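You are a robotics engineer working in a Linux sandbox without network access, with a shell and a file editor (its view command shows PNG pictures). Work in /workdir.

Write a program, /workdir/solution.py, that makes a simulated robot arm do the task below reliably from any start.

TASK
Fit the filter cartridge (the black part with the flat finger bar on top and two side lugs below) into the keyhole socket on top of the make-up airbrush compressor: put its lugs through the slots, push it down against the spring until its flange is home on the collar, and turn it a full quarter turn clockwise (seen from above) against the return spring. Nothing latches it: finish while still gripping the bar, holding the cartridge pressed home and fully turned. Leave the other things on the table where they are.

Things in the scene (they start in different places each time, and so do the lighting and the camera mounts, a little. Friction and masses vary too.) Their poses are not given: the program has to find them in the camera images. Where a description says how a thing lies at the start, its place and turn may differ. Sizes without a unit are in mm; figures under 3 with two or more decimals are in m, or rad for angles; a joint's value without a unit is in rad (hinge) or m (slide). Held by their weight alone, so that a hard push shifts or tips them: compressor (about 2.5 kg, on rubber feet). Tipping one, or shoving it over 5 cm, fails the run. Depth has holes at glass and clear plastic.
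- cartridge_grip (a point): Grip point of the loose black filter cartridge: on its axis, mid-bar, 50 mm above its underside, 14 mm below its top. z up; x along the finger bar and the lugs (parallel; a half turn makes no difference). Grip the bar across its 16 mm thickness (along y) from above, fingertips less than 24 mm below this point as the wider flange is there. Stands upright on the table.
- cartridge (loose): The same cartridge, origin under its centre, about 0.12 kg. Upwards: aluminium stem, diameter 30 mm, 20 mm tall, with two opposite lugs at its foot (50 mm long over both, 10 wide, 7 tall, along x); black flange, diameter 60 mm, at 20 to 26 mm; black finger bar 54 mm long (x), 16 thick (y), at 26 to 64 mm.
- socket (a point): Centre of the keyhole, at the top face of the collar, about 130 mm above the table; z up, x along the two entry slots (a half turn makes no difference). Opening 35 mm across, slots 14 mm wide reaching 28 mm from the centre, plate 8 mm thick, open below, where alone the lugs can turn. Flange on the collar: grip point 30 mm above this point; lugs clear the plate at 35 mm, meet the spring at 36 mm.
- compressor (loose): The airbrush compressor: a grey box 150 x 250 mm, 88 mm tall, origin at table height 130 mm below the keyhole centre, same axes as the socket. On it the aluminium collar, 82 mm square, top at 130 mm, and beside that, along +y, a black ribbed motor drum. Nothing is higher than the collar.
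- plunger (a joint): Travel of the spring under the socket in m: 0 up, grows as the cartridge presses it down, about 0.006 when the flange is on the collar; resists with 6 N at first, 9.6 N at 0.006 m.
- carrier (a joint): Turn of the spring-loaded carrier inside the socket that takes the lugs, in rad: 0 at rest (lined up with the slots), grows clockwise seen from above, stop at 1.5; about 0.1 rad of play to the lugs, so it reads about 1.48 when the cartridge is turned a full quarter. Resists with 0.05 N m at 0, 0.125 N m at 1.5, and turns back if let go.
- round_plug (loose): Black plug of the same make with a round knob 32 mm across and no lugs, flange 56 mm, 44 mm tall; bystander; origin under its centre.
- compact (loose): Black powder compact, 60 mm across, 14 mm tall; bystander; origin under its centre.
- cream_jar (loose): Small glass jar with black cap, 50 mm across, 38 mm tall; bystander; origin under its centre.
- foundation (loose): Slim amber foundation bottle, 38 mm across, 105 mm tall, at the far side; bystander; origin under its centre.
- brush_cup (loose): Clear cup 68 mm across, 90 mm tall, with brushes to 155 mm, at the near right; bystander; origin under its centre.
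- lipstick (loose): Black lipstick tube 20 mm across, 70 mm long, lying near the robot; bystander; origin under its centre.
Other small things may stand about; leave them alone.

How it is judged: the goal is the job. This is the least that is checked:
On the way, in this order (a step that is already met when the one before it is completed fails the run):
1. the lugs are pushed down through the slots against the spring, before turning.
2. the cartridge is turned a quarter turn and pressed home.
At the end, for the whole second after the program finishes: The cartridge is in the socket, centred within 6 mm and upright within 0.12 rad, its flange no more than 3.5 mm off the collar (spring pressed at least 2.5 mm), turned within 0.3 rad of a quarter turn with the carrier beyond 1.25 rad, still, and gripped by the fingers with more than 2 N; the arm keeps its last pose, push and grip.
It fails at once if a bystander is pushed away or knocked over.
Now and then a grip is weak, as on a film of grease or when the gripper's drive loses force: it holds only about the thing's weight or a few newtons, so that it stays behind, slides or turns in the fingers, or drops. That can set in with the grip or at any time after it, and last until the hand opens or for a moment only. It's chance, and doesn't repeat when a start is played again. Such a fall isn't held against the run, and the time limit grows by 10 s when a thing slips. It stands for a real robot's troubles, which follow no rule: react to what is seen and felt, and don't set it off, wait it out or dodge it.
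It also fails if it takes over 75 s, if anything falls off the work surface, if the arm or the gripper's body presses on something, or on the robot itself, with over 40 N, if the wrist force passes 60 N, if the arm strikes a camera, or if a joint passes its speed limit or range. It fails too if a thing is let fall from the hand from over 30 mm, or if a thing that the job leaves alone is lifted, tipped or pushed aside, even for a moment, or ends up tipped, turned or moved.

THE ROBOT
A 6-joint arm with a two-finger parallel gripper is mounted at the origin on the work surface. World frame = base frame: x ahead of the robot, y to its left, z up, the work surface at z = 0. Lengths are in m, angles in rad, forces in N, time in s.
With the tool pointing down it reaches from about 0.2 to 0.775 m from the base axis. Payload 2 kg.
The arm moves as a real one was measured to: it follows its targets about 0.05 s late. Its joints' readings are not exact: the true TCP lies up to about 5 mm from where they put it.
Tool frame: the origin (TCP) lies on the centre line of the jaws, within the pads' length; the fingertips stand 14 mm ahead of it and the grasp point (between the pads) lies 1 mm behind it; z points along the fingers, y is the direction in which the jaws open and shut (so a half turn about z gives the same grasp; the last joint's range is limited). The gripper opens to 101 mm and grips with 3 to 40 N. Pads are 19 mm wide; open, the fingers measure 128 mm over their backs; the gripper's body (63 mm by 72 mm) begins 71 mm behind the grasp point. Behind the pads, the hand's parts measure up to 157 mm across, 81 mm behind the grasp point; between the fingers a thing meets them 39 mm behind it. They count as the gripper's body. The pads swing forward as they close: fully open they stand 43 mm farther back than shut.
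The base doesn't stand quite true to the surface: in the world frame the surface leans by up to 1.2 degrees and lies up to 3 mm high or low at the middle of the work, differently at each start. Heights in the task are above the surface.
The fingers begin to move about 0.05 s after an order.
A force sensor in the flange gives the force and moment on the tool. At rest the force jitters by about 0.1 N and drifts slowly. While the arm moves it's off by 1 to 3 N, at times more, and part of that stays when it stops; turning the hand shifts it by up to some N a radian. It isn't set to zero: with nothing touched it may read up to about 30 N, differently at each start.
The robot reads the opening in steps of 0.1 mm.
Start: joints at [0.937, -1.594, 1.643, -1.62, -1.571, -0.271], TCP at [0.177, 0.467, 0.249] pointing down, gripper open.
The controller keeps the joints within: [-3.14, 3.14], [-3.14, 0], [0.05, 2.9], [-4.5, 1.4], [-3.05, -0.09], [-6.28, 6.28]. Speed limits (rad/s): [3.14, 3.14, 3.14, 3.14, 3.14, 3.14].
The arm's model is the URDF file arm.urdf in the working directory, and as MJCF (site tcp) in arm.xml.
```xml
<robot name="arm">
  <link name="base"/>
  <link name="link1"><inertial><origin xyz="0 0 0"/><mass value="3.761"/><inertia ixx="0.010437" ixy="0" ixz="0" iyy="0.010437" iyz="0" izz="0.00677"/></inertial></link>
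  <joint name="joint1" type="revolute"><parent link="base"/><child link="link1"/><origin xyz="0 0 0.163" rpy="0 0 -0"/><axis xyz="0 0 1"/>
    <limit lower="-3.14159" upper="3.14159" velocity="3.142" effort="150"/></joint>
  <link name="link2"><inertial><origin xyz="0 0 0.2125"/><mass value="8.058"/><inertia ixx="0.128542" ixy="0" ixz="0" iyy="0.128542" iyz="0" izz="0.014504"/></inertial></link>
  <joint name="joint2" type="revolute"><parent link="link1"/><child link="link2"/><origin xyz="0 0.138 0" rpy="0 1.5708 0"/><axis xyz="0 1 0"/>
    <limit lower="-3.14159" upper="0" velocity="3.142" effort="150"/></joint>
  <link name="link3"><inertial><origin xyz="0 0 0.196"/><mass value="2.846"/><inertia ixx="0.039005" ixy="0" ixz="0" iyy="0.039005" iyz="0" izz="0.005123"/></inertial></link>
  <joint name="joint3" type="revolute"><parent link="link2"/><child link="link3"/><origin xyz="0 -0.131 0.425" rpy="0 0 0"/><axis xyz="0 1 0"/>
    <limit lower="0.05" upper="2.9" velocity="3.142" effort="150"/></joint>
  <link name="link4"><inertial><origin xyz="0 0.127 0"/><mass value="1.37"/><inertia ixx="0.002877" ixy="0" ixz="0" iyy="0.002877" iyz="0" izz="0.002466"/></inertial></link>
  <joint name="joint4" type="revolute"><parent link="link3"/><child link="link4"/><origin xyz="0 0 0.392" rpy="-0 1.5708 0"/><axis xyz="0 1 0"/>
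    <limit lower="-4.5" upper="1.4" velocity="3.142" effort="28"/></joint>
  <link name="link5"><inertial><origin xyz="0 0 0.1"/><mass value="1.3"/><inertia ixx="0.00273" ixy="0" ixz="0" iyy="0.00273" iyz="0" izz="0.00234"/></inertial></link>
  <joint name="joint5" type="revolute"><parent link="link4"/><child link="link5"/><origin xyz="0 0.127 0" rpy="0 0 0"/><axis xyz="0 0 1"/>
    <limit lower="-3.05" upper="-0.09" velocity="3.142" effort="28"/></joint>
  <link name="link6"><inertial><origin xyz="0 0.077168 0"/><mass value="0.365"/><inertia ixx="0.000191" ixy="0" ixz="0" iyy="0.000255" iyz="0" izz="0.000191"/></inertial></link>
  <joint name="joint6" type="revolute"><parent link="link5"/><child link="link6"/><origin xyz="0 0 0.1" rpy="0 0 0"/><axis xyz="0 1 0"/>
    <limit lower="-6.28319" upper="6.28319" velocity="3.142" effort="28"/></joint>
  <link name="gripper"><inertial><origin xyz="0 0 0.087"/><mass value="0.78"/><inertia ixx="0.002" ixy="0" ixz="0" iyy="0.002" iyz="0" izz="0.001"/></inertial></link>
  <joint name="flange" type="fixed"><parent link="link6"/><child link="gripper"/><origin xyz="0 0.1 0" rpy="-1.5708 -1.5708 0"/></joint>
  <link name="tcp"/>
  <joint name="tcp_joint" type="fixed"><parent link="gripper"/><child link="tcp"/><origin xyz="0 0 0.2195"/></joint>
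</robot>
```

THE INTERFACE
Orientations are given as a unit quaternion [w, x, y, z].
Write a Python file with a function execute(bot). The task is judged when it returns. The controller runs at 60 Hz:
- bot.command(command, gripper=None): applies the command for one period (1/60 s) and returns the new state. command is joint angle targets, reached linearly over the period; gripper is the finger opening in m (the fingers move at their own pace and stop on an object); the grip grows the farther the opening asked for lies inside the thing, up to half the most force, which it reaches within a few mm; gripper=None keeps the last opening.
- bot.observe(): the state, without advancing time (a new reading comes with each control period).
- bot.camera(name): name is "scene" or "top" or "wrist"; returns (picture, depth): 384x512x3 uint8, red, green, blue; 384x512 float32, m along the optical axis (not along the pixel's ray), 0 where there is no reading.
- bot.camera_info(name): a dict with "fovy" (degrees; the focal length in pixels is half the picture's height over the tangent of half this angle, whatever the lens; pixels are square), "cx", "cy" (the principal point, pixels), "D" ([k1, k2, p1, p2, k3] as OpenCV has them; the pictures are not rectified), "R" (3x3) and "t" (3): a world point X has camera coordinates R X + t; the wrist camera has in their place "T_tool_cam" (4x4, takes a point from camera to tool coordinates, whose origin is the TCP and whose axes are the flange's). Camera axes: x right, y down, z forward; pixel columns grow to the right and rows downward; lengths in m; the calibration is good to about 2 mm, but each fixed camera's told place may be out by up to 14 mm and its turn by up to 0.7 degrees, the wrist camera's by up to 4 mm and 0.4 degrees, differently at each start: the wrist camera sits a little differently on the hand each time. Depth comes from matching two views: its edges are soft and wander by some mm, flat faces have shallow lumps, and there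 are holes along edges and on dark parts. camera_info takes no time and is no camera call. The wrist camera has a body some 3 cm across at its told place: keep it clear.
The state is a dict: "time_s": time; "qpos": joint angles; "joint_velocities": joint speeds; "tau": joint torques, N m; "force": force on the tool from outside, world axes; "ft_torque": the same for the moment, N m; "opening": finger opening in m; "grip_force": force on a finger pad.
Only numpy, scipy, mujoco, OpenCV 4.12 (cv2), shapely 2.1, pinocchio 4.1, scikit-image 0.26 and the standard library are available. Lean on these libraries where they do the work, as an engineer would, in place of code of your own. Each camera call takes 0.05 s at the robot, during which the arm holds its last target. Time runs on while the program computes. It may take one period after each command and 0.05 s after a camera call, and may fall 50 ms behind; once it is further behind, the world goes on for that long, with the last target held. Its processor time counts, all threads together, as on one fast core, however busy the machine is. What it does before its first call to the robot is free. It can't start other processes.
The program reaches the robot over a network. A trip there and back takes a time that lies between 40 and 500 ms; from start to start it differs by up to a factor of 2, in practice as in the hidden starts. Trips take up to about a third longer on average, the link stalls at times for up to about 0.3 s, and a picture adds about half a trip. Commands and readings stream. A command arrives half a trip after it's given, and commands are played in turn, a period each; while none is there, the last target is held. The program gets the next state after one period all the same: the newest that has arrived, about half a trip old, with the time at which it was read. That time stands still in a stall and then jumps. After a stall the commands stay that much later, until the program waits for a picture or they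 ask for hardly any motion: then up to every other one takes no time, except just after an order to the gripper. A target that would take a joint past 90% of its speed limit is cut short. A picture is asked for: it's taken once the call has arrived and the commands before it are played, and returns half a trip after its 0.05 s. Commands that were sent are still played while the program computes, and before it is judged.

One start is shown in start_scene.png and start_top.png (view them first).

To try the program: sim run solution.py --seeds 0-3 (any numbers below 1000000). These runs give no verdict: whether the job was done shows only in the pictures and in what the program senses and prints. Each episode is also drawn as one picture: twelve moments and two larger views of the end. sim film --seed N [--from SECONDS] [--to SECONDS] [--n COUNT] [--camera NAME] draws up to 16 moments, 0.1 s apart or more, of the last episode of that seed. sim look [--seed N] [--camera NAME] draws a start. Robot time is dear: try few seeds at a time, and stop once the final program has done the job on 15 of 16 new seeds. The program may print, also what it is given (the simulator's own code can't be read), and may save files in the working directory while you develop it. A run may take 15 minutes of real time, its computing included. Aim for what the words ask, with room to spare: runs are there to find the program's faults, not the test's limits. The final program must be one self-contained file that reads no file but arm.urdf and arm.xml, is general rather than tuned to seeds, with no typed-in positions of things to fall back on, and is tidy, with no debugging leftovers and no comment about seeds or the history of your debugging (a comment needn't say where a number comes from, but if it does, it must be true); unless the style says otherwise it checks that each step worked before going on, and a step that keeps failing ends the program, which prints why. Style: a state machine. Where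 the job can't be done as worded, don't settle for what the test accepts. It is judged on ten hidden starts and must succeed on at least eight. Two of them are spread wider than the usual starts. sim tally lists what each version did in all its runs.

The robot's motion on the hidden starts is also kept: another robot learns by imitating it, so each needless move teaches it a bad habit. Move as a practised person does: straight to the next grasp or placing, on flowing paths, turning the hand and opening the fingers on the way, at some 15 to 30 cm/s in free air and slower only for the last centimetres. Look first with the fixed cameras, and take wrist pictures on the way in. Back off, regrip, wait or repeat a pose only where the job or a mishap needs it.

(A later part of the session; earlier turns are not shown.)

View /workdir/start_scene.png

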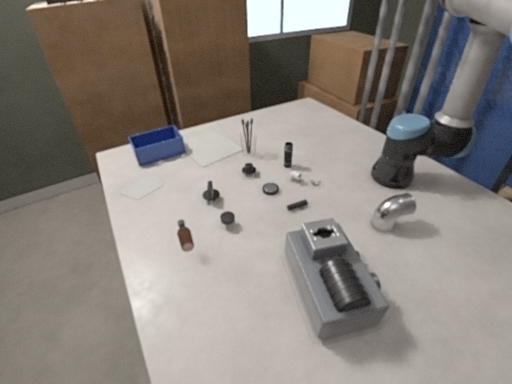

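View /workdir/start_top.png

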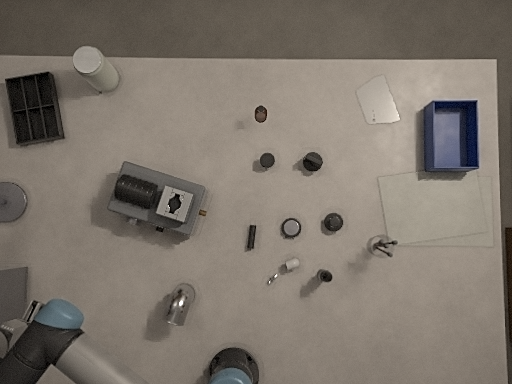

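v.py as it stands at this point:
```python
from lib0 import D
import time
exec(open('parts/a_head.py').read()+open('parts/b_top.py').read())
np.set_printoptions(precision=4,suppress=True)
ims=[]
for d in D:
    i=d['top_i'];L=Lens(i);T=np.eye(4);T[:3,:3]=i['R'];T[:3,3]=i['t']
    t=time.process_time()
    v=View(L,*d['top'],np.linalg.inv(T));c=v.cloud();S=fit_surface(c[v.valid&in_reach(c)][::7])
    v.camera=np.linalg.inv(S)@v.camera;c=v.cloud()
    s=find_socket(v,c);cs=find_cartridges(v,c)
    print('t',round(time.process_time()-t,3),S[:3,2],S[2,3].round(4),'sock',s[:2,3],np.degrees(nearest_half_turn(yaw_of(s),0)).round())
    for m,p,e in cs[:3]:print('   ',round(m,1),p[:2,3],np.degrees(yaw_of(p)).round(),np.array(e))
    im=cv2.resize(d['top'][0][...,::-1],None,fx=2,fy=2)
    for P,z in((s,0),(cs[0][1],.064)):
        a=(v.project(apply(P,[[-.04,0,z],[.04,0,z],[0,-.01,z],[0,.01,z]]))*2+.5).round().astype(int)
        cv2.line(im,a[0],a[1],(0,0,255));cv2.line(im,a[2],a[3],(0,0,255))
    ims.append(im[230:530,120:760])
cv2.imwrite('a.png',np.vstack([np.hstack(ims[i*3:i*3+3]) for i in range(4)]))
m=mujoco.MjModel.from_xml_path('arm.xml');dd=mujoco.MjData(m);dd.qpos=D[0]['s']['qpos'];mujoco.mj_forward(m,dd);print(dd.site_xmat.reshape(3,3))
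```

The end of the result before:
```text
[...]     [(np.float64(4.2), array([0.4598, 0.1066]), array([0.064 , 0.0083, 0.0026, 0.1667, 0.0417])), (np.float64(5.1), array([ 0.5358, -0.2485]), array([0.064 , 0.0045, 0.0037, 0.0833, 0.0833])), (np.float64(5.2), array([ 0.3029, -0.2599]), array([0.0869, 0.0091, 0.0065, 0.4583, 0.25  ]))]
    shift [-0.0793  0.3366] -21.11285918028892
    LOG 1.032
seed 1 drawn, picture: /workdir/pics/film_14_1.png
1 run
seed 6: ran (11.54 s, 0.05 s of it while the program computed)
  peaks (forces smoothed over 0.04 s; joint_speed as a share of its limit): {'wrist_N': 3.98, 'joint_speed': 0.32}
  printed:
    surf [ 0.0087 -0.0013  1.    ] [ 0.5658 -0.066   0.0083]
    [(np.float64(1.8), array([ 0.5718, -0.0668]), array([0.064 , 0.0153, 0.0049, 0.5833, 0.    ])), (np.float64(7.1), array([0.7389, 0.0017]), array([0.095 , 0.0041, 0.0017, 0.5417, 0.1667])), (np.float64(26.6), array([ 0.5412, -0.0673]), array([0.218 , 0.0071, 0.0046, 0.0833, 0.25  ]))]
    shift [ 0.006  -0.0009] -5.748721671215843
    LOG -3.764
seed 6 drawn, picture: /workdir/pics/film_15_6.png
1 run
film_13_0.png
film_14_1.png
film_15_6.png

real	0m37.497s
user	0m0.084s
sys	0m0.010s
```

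```bash
cd /workdir; cat > v.py <<'E'
import pickle,numpy as np,cv2
rows=[]
for s in (0,6,1):
    L,P=pickle.load(open(f'logs/e{s}.pkl','rb'))
    P=P[1:5]; P+= [P[-1]]*(4-len(P))
    rows.append(np.hstack([p['pic'][...,::-1] for p in P]))
    if s<2: rows.append(np.hstack([cv2.applyColorMap(((p['depth']-.1)*900).clip(0,255).astype('u1'),cv2.COLORMAP_TURBO) for p in P]))
cv2.imwrite('a.png',np.vstack(rows))
E
python v.py
```

View /workdir/a.png

View /workdir/pics/film_13_0.png

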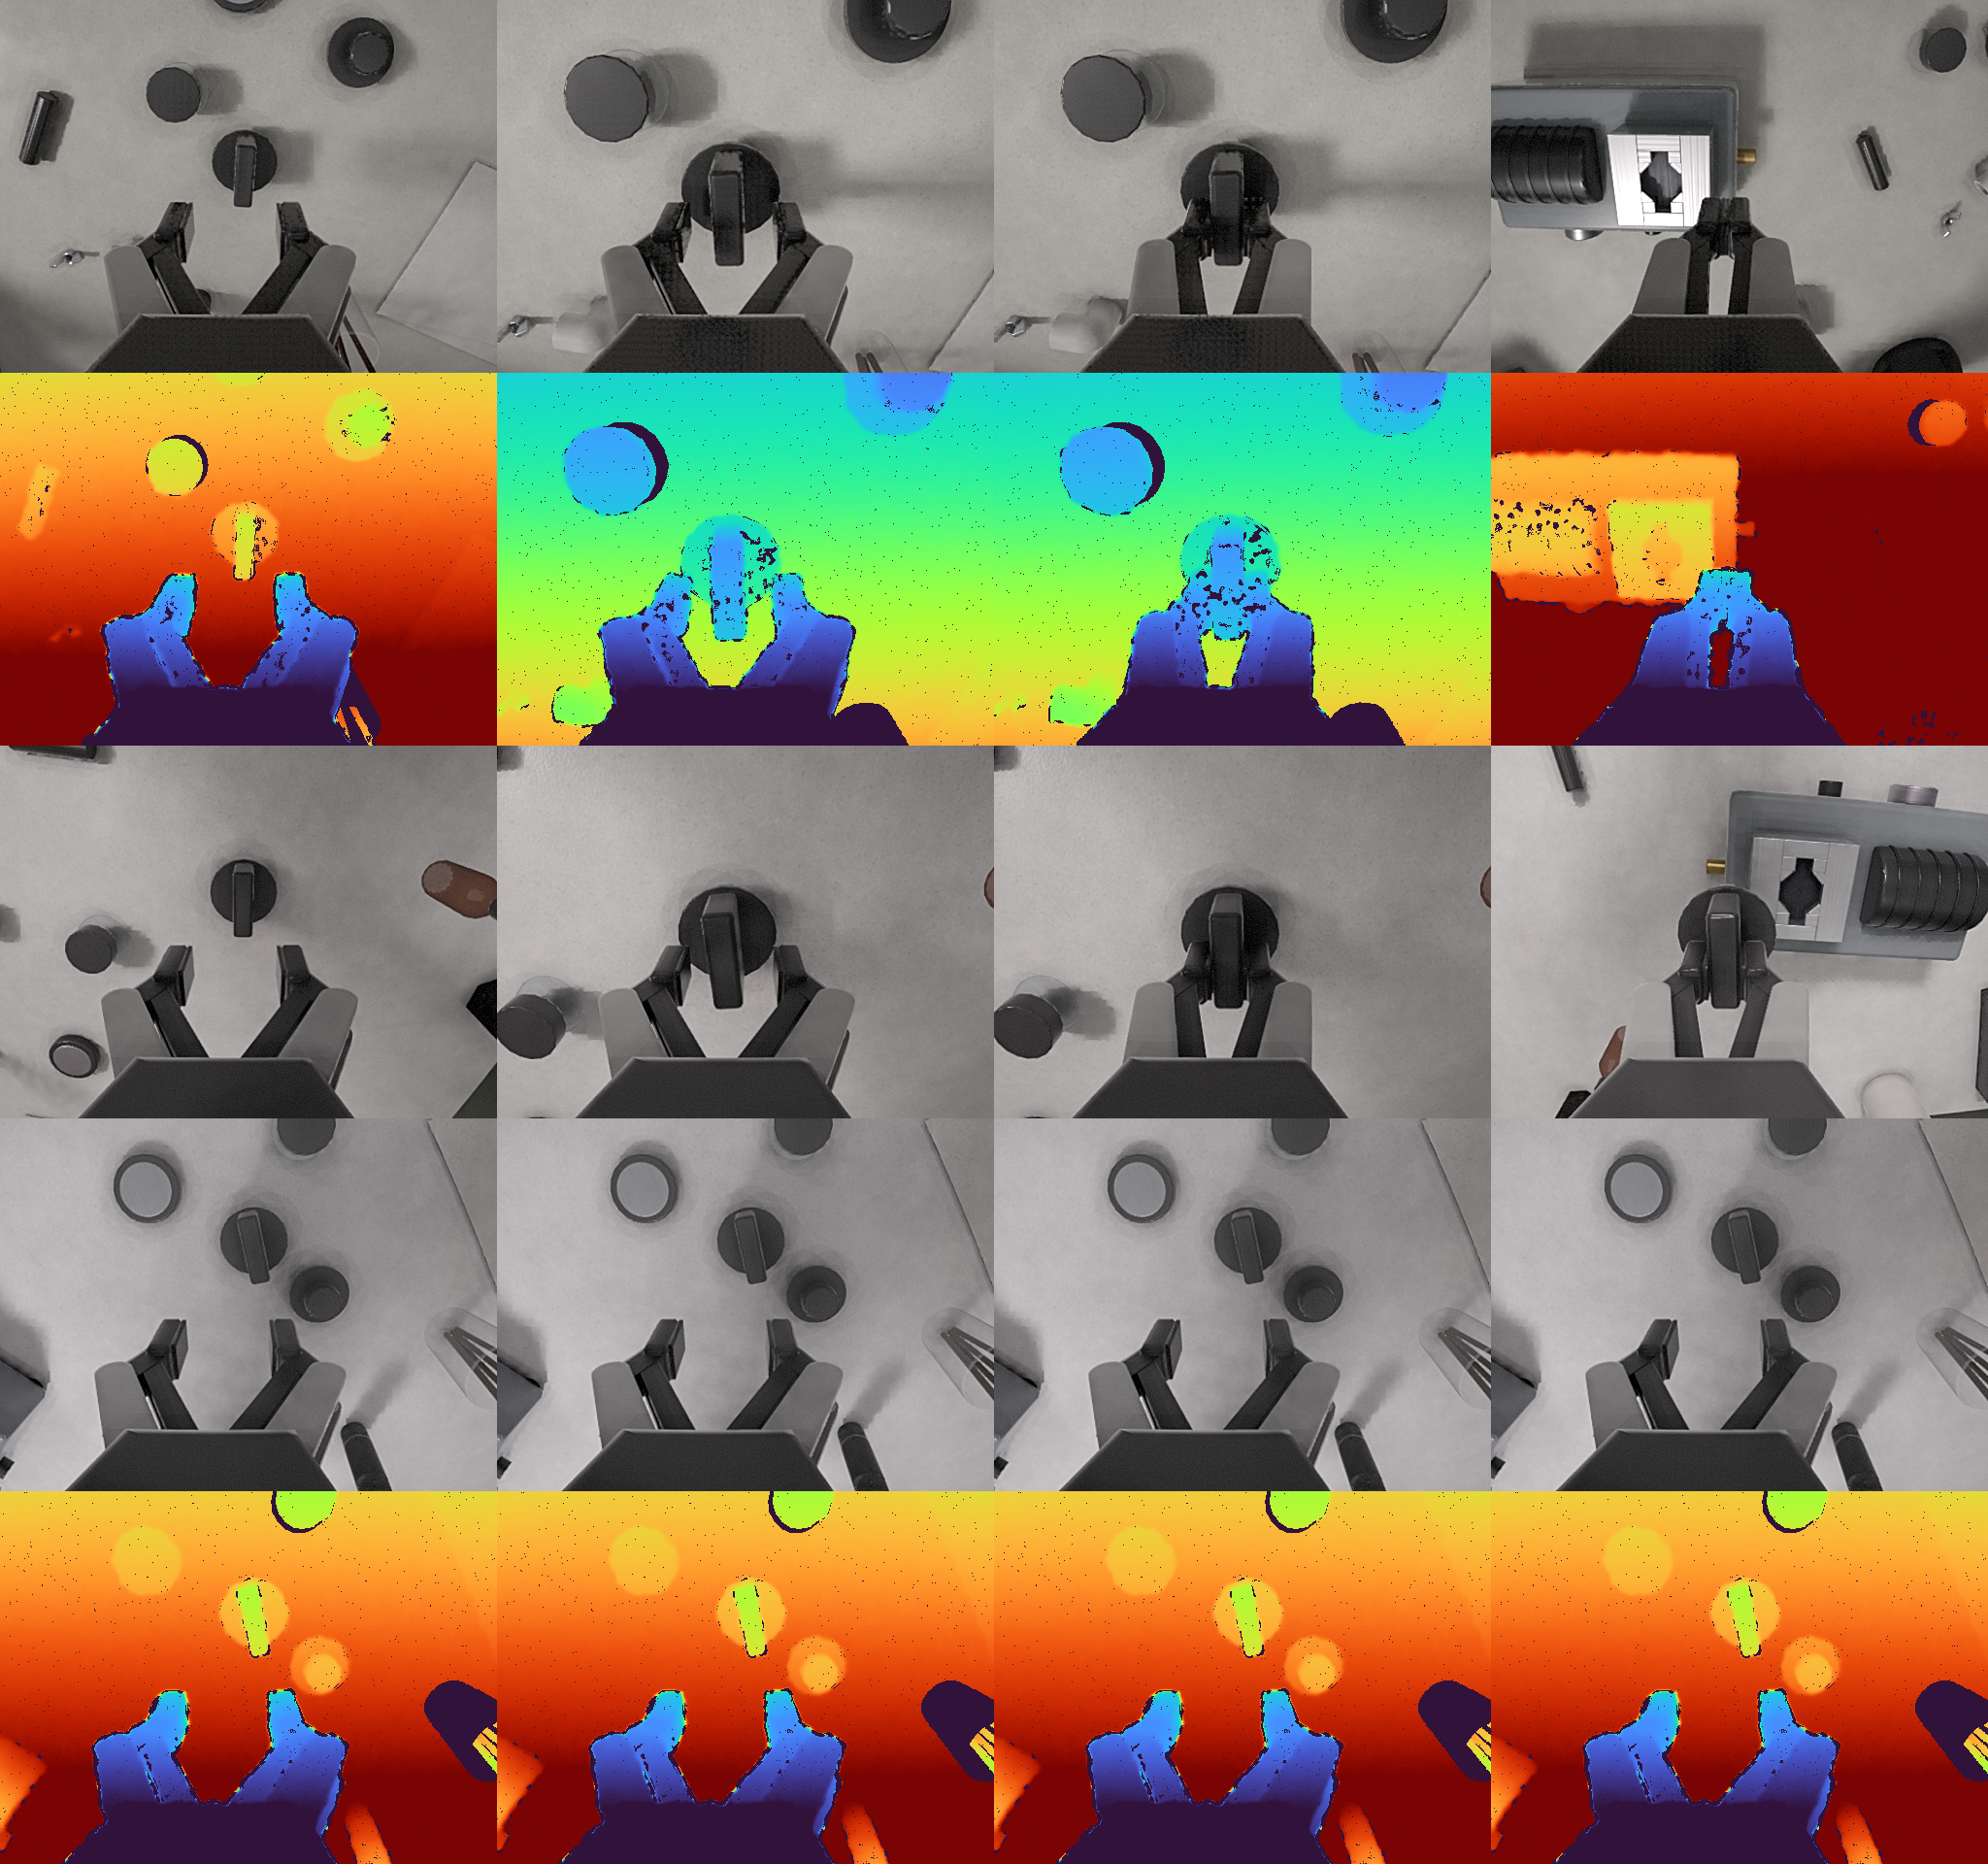

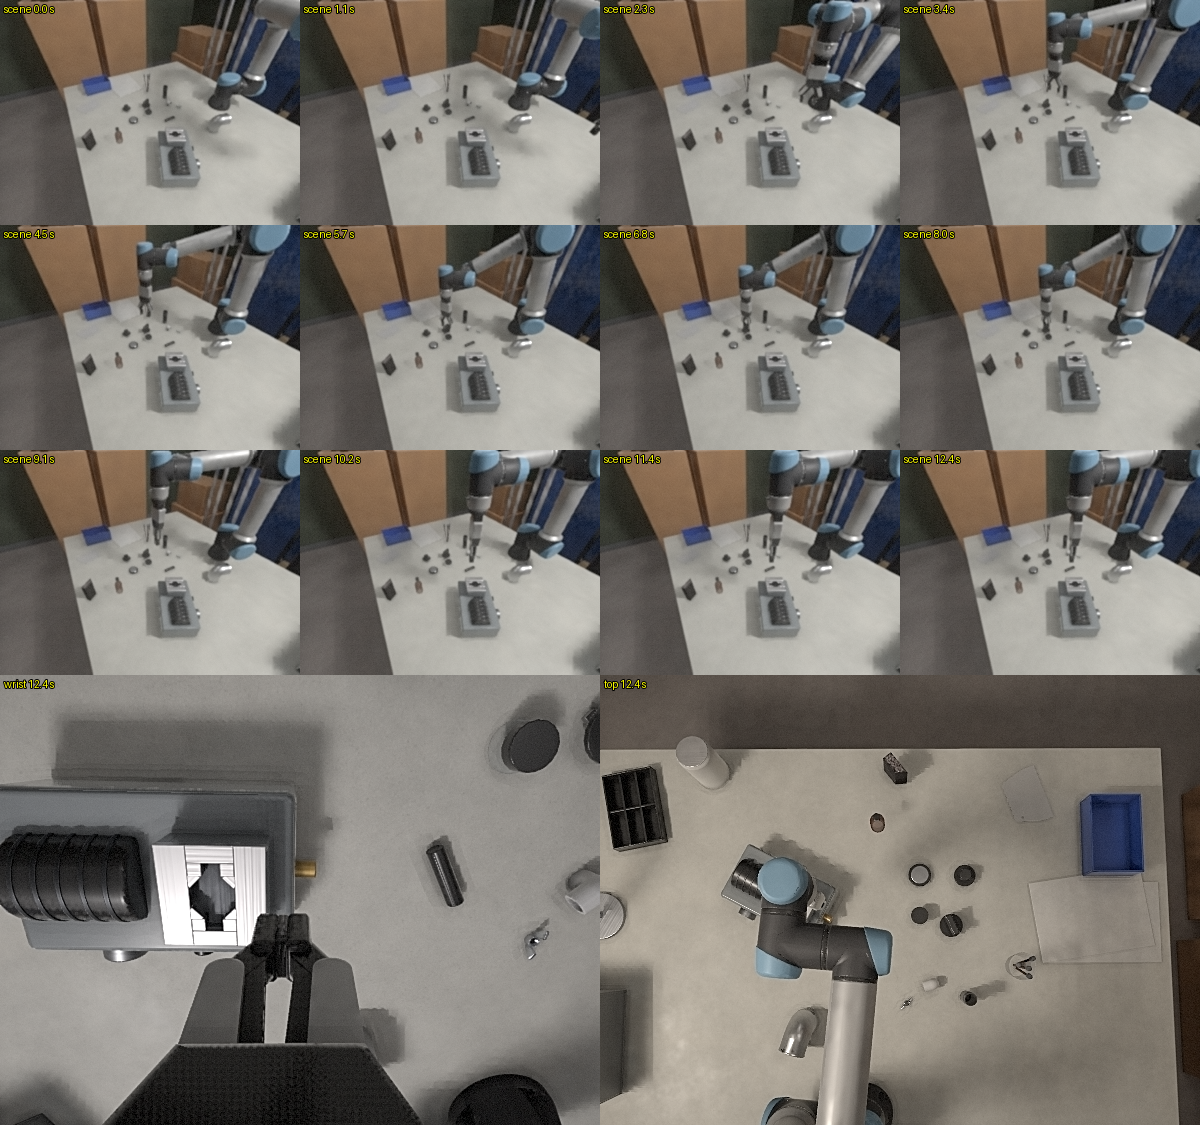

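```bash
cd /workdir; cat > v.py <<'E'
import pickle,numpy as np,cv2
np.set_printoptions(precision=2,suppress=True)
ims=[]
for s,k,sl in ((0,4,np.s_[120:260,100:300]),(6,4,np.s_[80:280,180:400]),(0,1,np.s_[120:260,150:350]),(0,3,np.s_[130:290,150:350])):
    L,P=pickle.load(open(f'logs/e{s}.pkl','rb'))
    ims.append(cv2.resize(P[k]['pic'][sl][...,::-1],(900,700),interpolation=cv2.INTER_CUBIC))
cv2.imwrite('a.png',np.vstack([np.hstack(ims[:2]),np.hstack(ims[2:])]))
for s in (0,6):
    L,P=pickle.load(open(f'logs/e{s}.pkl','rb'))
    for i in range(P[2]['k'],len(L),6):
        q,g,st=L[i];print(i,round(st['time_s'],2),round(st['opening']*1e3,1),round(st['grip_force'],1),st['force'],st['ft_torque'],((q-st['qpos'])*1e3))
E
python v.py
```

View /workdir/a.png

```text
267 5.83 45.0 0.0 [  9.03   4.1  -12.38] [-0.01 -0.33 -0.11] [ 0.   -0.04 -0.01  0.    0.   -0.01]
273 5.99 45.0 0.0 [  9.1    4.34 -12.52] [-0.01 -0.34 -0.09] [ 0.   -0.   -0.01  0.    0.   -0.01]
279 6.08 45.0 0.0 [  9.12   4.15 -12.39] [-0.02 -0.34 -0.11] [ 0.   -0.   -0.01  0.    0.   -0.01]
285 6.17 45.0 0.0 [  9.07   4.1  -12.31] [-0.01 -0.33 -0.1 ] [ 0.   -0.   -0.01  0.    0.    0.01]
291 6.29 34.7 0.0 [  9.01   3.86 -12.49] [-0.01 -0.34 -0.1 ] [ 0.   -0.   -0.01  0.    0.   -0.01]
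297 6.39 22.0 0.0 [  9.09   3.9  -12.35] [-0.01 -0.33 -0.1 ] [ 0.   -0.    0.01  0.    0.   -0.01]
303 6.47 15.4 18.1 [ 8.35  4.75 -9.91] [ 0.04 -0.24 -0.1 ] [-0.01  0.13  0.13  0.13  0.03 -0.01]
309 6.58 15.4 17.9 [  9.11   4.24 -10.78] [-0.02 -0.33 -0.1 ] [0.   0.11 0.09 0.12 0.   0.01]
315 6.68 15.8 6.6 [  9.24   4.04 -12.06] [-0.07 -0.34 -0.11] [0.   0.07 0.05 0.05 0.   0.01]
321 6.75 15.8 4.4 [  9.21   4.35 -11.79] [-0.07 -0.36 -0.1 ] [ 0.    0.04  0.03  0.06  0.02 -0.01]
327 6.88 15.8 4.2 [  8.93   4.24 -12.11] [-0.05 -0.38 -0.1 ] [ 0.    0.02  0.03  0.07  0.02 -0.01]
333 6.99 15.8 4.2 [  9.27   4.31 -11.96] [-0.05 -0.37 -0.1 ] [0.   0.02 0.03 0.06 0.02 0.01]
339 7.47 15.8 4.2 [  9.12   4.26 -12.19] [-0.05 -0.37 -0.1 ] [-0.   -0.01 -0.01  0.15  0.02  0.01]
345 7.62 15.8 4.2 [  9.01   4.3  -11.89] [-0.05 -0.37 -0.1 ] [-0.02 -2.02 -2.11  4.26  0.02 -0.01]
351 7.73 15.8 4.2 [  9.13   4.3  -11.93] [-0.04 -0.37 -0.11] [ -0.07 -11.08 -11.94  23.14   0.01  -0.  ]
357 7.83 15.8 4.1 [  9.06   4.17 -12.46] [-0.08 -0.38 -0.09] [  0.3  -28.44 -32.21  60.74   0.     1.2 ]
363 7.92 15.8 4.0 [  9.13   4.91 -12.95] [-0.09 -0.39 -0.09] [  2.97 -52.14 -62.61 114.45   0.04   8.47]
369 8.0 15.8 3.6 [  8.64   3.86 -13.75] [-0.09 -0.37 -0.08] [ 12.45 -77.8  -98.56 175.6    0.09  33.49]
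375 8.11 15.8 3.7 [  9.25   3.86 -14.45] [-0.11 -0.4  -0.11] [  32.68  -96.57 -126.42  222.36    0.18   86.26]
381 8.18 15.7 3.7 [  8.32   4.49 -13.92] [-0.1  -0.36 -0.1 ] [  63.55 -111.22 -144.93  254.29    0.34  165.37]
387 8.28 1.6 0.0 [  9.5    3.68 -13.55] [-0.09 -0.33 -0.09] [ 100.69 -108.43 -137.8   244.37    0.52  258.26]
393 8.43 -0.0 0.0 [  7.99   1.79 -12.35] [-0.16 -0.33 -0.1 ] [127.3  -77.95 -91.36 168.22   0.66 320.48]
399 8.52 -0.0 0.0 [  8.42   3.   -11.83] [-0.26 -0.35 -0.08] [156.38 -67.11 -75.31 142.43   0.64 388.53]
405 8.62 -0.0 0.0 [  9.44   0.48 -13.3 ] [-0.14 -0.32 -0.09] [172.46 -49.78 -57.3  106.07   0.72 420.93]
411 8.72 -0.0 0.0 [ 11.12   2.38 -11.09] [-0.11 -0.34 -0.1 ] [184.01 -33.53 -47.36  79.92   0.66 442.86]
417 8.82 -0.0 0.0 [  9.96   2.29 -14.46] [-0.11 -0.33 -0.1 ] [191.99 -17.97 -43.05  59.88   0.59 456.58]
423 8.93 -0.0 0.0 [  9.02   0.96 -11.44] [-0.11 -0.35 -0.1 ] [197.51  -2.98 -42.65  44.3    0.51 465.35]
429 9.03 -0.0 0.0 [10.25 -0.64 -9.86] [-0.13 -0.33 -0.1 ] [196.63  11.85 -44.06  30.77   0.41 460.3 ]
435 9.13 -0.0 0.0 [ 10.83  -0.45 -11.52] [-0.14 -0.32 -0.09] [197.43  25.33 -48.12  21.26   0.31 460.94]
441 9.22 -0.0 0.0 [  9.58  -0.71 -13.69] [-0.14 -0.3  -0.1 ] [194.03  36.29 -52.13  14.3    0.22 453.21]
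447 9.32 -0.0 0.0 [ 10.6   -0.86 -12.94] [-0.14 -0.31 -0.1 ] [177.26  42.05 -52.31   8.76   0.12 415.01]
453 9.41 -0.0 0.0 [  9.55  -1.74 -10.47] [-0.18 -0.28 -0.09] [147.13  41.21 -47.16   4.75   0.06 345.62]
459 9.53 -0.0 0.0 [ 10.31  -1.15 -12.93] [-0.11 -0.31 -0.09] [ 93.57  30.21 -32.6    1.71  -0.05 221.15]
465 9.63 -0.0 0.0 [ 11.56  -3.15 -12.14] [-0.19 -0.29 -0.09] [ 55.    19.17 -20.23   0.61   0.02 131.08]
471 10.23 -0.0 0.0 [  9.92  -3.44 -12.17] [-0.23 -0.26 -0.1 ] [-0.01  0.01  0.01 -0.01 -0.    0.  ]
477 10.33 -0.0 0.0 [  9.99  -3.35 -12.32] [-0.23 -0.26 -0.09] [-0.01 -0.01 -0.01 -0.01 -0.    0.  ]
483 10.44 -0.0 0.0 [  9.93  -3.33 -12.03] [-0.23 -0.28 -0.09] [ 0.   -0.01  0.01  0.01 -0.    0.  ]
489 10.54 -0.0 0.0 [ 10.04  -3.37 -12.18] [-0.24 -0.28 -0.1 ] [ 0.   -0.01 -0.01 -0.01 -0.    0.  ]
248 5.36 45.0 0.0 [-6.73 10.16  1.19] [0.27 0.14 0.22] [-0.   -0.03 -0.01  0.01  0.   -0.  ]
254 5.47 45.0 0.0 [-6.78 10.31  1.46] [0.27 0.15 0.22] [-0.   -0.01  0.    0.01  0.   -0.  ]
260 5.58 45.0 0.0 [-6.93 10.25  1.51] [0.27 0.13 0.23] [-0.    0.    0.   -0.01  0.   -0.  ]
266 5.67 42.0 0.0 [-6.6  10.36  1.27] [0.26 0.13 0.22] [-0.    0.    0.    0.01  0.   -0.  ]
272 5.77 30.5 0.0 [-6.79 10.12  1.44] [0.25 0.11 0.22] [-0.    0.   -0.01 -0.01  0.   -0.  ]
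278 5.88 15.8 7.8 [-7.01 10.47  4.74] [0.32 0.25 0.23] [ 0.01  0.01  0.   -0.01  0.01  0.01]
284 5.98 15.4 18.4 [-6.59 10.05  2.71] [0.24 0.11 0.22] [ 0.01  0.12  0.11  0.15  0.01 -0.  ]
290 6.08 15.4 18.4 [-6.74  9.99  2.72] [0.24 0.09 0.22] [ 0.01  0.13  0.11  0.15  0.01 -0.  ]
296 6.12 15.4 18.4 [-6.79  9.96  2.38] [0.23 0.09 0.22] [ 0.02  0.12  0.11  0.15  0.01 -0.  ]
302 6.28 15.4 18.4 [-6.65  9.93  2.91] [0.24 0.09 0.22] [ 0.01  0.13  0.11  0.15  0.01 -0.  ]
308 6.37 15.4 18.4 [-6.63  9.89  2.71] [0.24 0.1  0.22] [ 0.01  0.13  0.11  0.15  0.01 -0.  ]
314 6.46 15.4 18.4 [-6.58  9.83  2.73] [0.24 0.11 0.21] [0.01 0.13 0.11 0.15 0.01 0.01]
320 6.92 15.4 18.4 [-6.75 10.1   2.96] [0.24 0.09 0.22] [ 0.01  0.1   0.08  0.22  0.01 -0.  ]
326 7.05 15.4 18.4 [-6.64 10.16  2.5 ] [0.24 0.09 0.22] [ 0.01 -1.65 -1.98  4.03  0.01  0.  ]
332 7.16 15.4 18.4 [-6.64 10.09  2.57] [0.25 0.1  0.23] [  0.06  -9.59 -11.58  21.56   0.01  -0.05]
338 7.19 15.4 18.4 [-6.72 10.09  2.74] [0.24 0.09 0.23] [  0.45 -24.85 -31.41  56.66   0.02  -0.87]
344 7.32 15.4 18.0 [-6.98 10.86 -0.23] [0.26 0.12 0.23] [  2.48 -45.13 -60.51 104.95   0.02  -5.66]
350 7.43 15.4 18.0 [-6.14 10.93 -0.77] [0.27 0.14 0.24] [  9.28 -62.14 -89.04 149.85   0.08 -21.87]
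356 7.52 15.4 18.0 [-6.57  9.1  -2.47] [0.26 0.13 0.21] [  23.71  -75.41 -111.93  185.98    0.22  -55.96]
362 7.6 15.4 18.0 [-7.24  9.31 -1.83] [0.21 0.1  0.23] [  45.24  -81.34 -119.14  199.18    0.42 -105.25]
368 7.75 15.4 18.0 [-6.43  8.89 -1.79] [0.14 0.15 0.22] [  65.69  -66.74  -89.37  155.      0.66 -148.88]
374 7.85 15.4 18.0 [-6.97  9.27  1.22] [0.16 0.11 0.24] [  83.44  -57.39  -65.2   122.57    0.81 -183.37]
380 7.95 15.4 18.0 [-7.27  8.72  0.26] [0.2  0.14 0.26] [  95.7   -47.7   -44.36   92.52    0.9  -203.34]
386 8.03 15.4 18.0 [-7.73 10.06  0.86] [0.49 0.13 0.29] [ 109.72  -42.07  -33.15   76.01    0.88 -226.25]
392 8.15 15.4 18.0 [-8.7   9.38  1.09] [0.23 0.18 0.3 ] [ 112.25  -31.81  -21.67   53.58    1.03 -222.72]
398 8.25 15.4 18.0 [-7.14  8.48 -2.82] [0.08 0.14 0.32] [ 118.54  -24.26  -16.5    41.12    1.02 -228.61]
404 8.36 15.4 18.0 [-9.25  7.74  1.07] [0.24 0.2  0.35] [ 119.69  -16.    -13.43   29.31    1.08 -223.69]
410 8.43 15.4 18.0 [-8.65  9.48  0.11] [0.25 0.19 0.36] [ 131.56  -10.15  -13.86   23.88    1.16 -240.98]
416 8.55 15.4 18.0 [-10.14   8.01   1.28] [0.26 0.22 0.38] [ 121.91   -1.78  -13.25   14.81    1.07 -218.89]
422 8.63 15.4 18.0 [-10.39   6.9   -0.24] [0.24 0.23 0.4 ] [ 115.77    3.37  -13.67   10.01    1.01 -205.58]
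428 8.75 15.4 18.0 [-10.78   7.19   0.93] [0.27 0.25 0.41] [  85.83    6.38  -11.36    4.68    0.72 -151.1 ]
434 8.86 15.4 18.0 [-10.86   6.83   0.41] [0.3  0.28 0.41] [ 53.69   5.76  -7.84   1.82   0.38 -94.51]
440 8.94 15.4 18.0 [-11.02   6.68  -0.85] [0.35 0.26 0.42] [ 31.49   3.93  -4.9    0.71   0.18 -55.77]
446 9.44 15.4 18.0 [-10.32   5.19  -0.28] [0.17 0.24 0.39] [-0.02 -0.12 -0.11 -0.1   0.    0.  ]
452 9.52 15.4 18.0 [-10.5    4.98  -0.21] [0.16 0.25 0.39] [-0.01 -0.12 -0.1  -0.1   0.    0.  ]
458 9.64 15.4 18.0 [-10.6    5.09  -0.19] [0.17 0.26 0.4 ] [ 0.01 -0.12 -0.11 -0.1   0.    0.  ]
464 9.73 15.4 18.0 [-10.75   5.21  -0.34] [0.18 0.25 0.4 ] [-0.01 -0.12 -0.11 -0.1   0.    0.  ]
```

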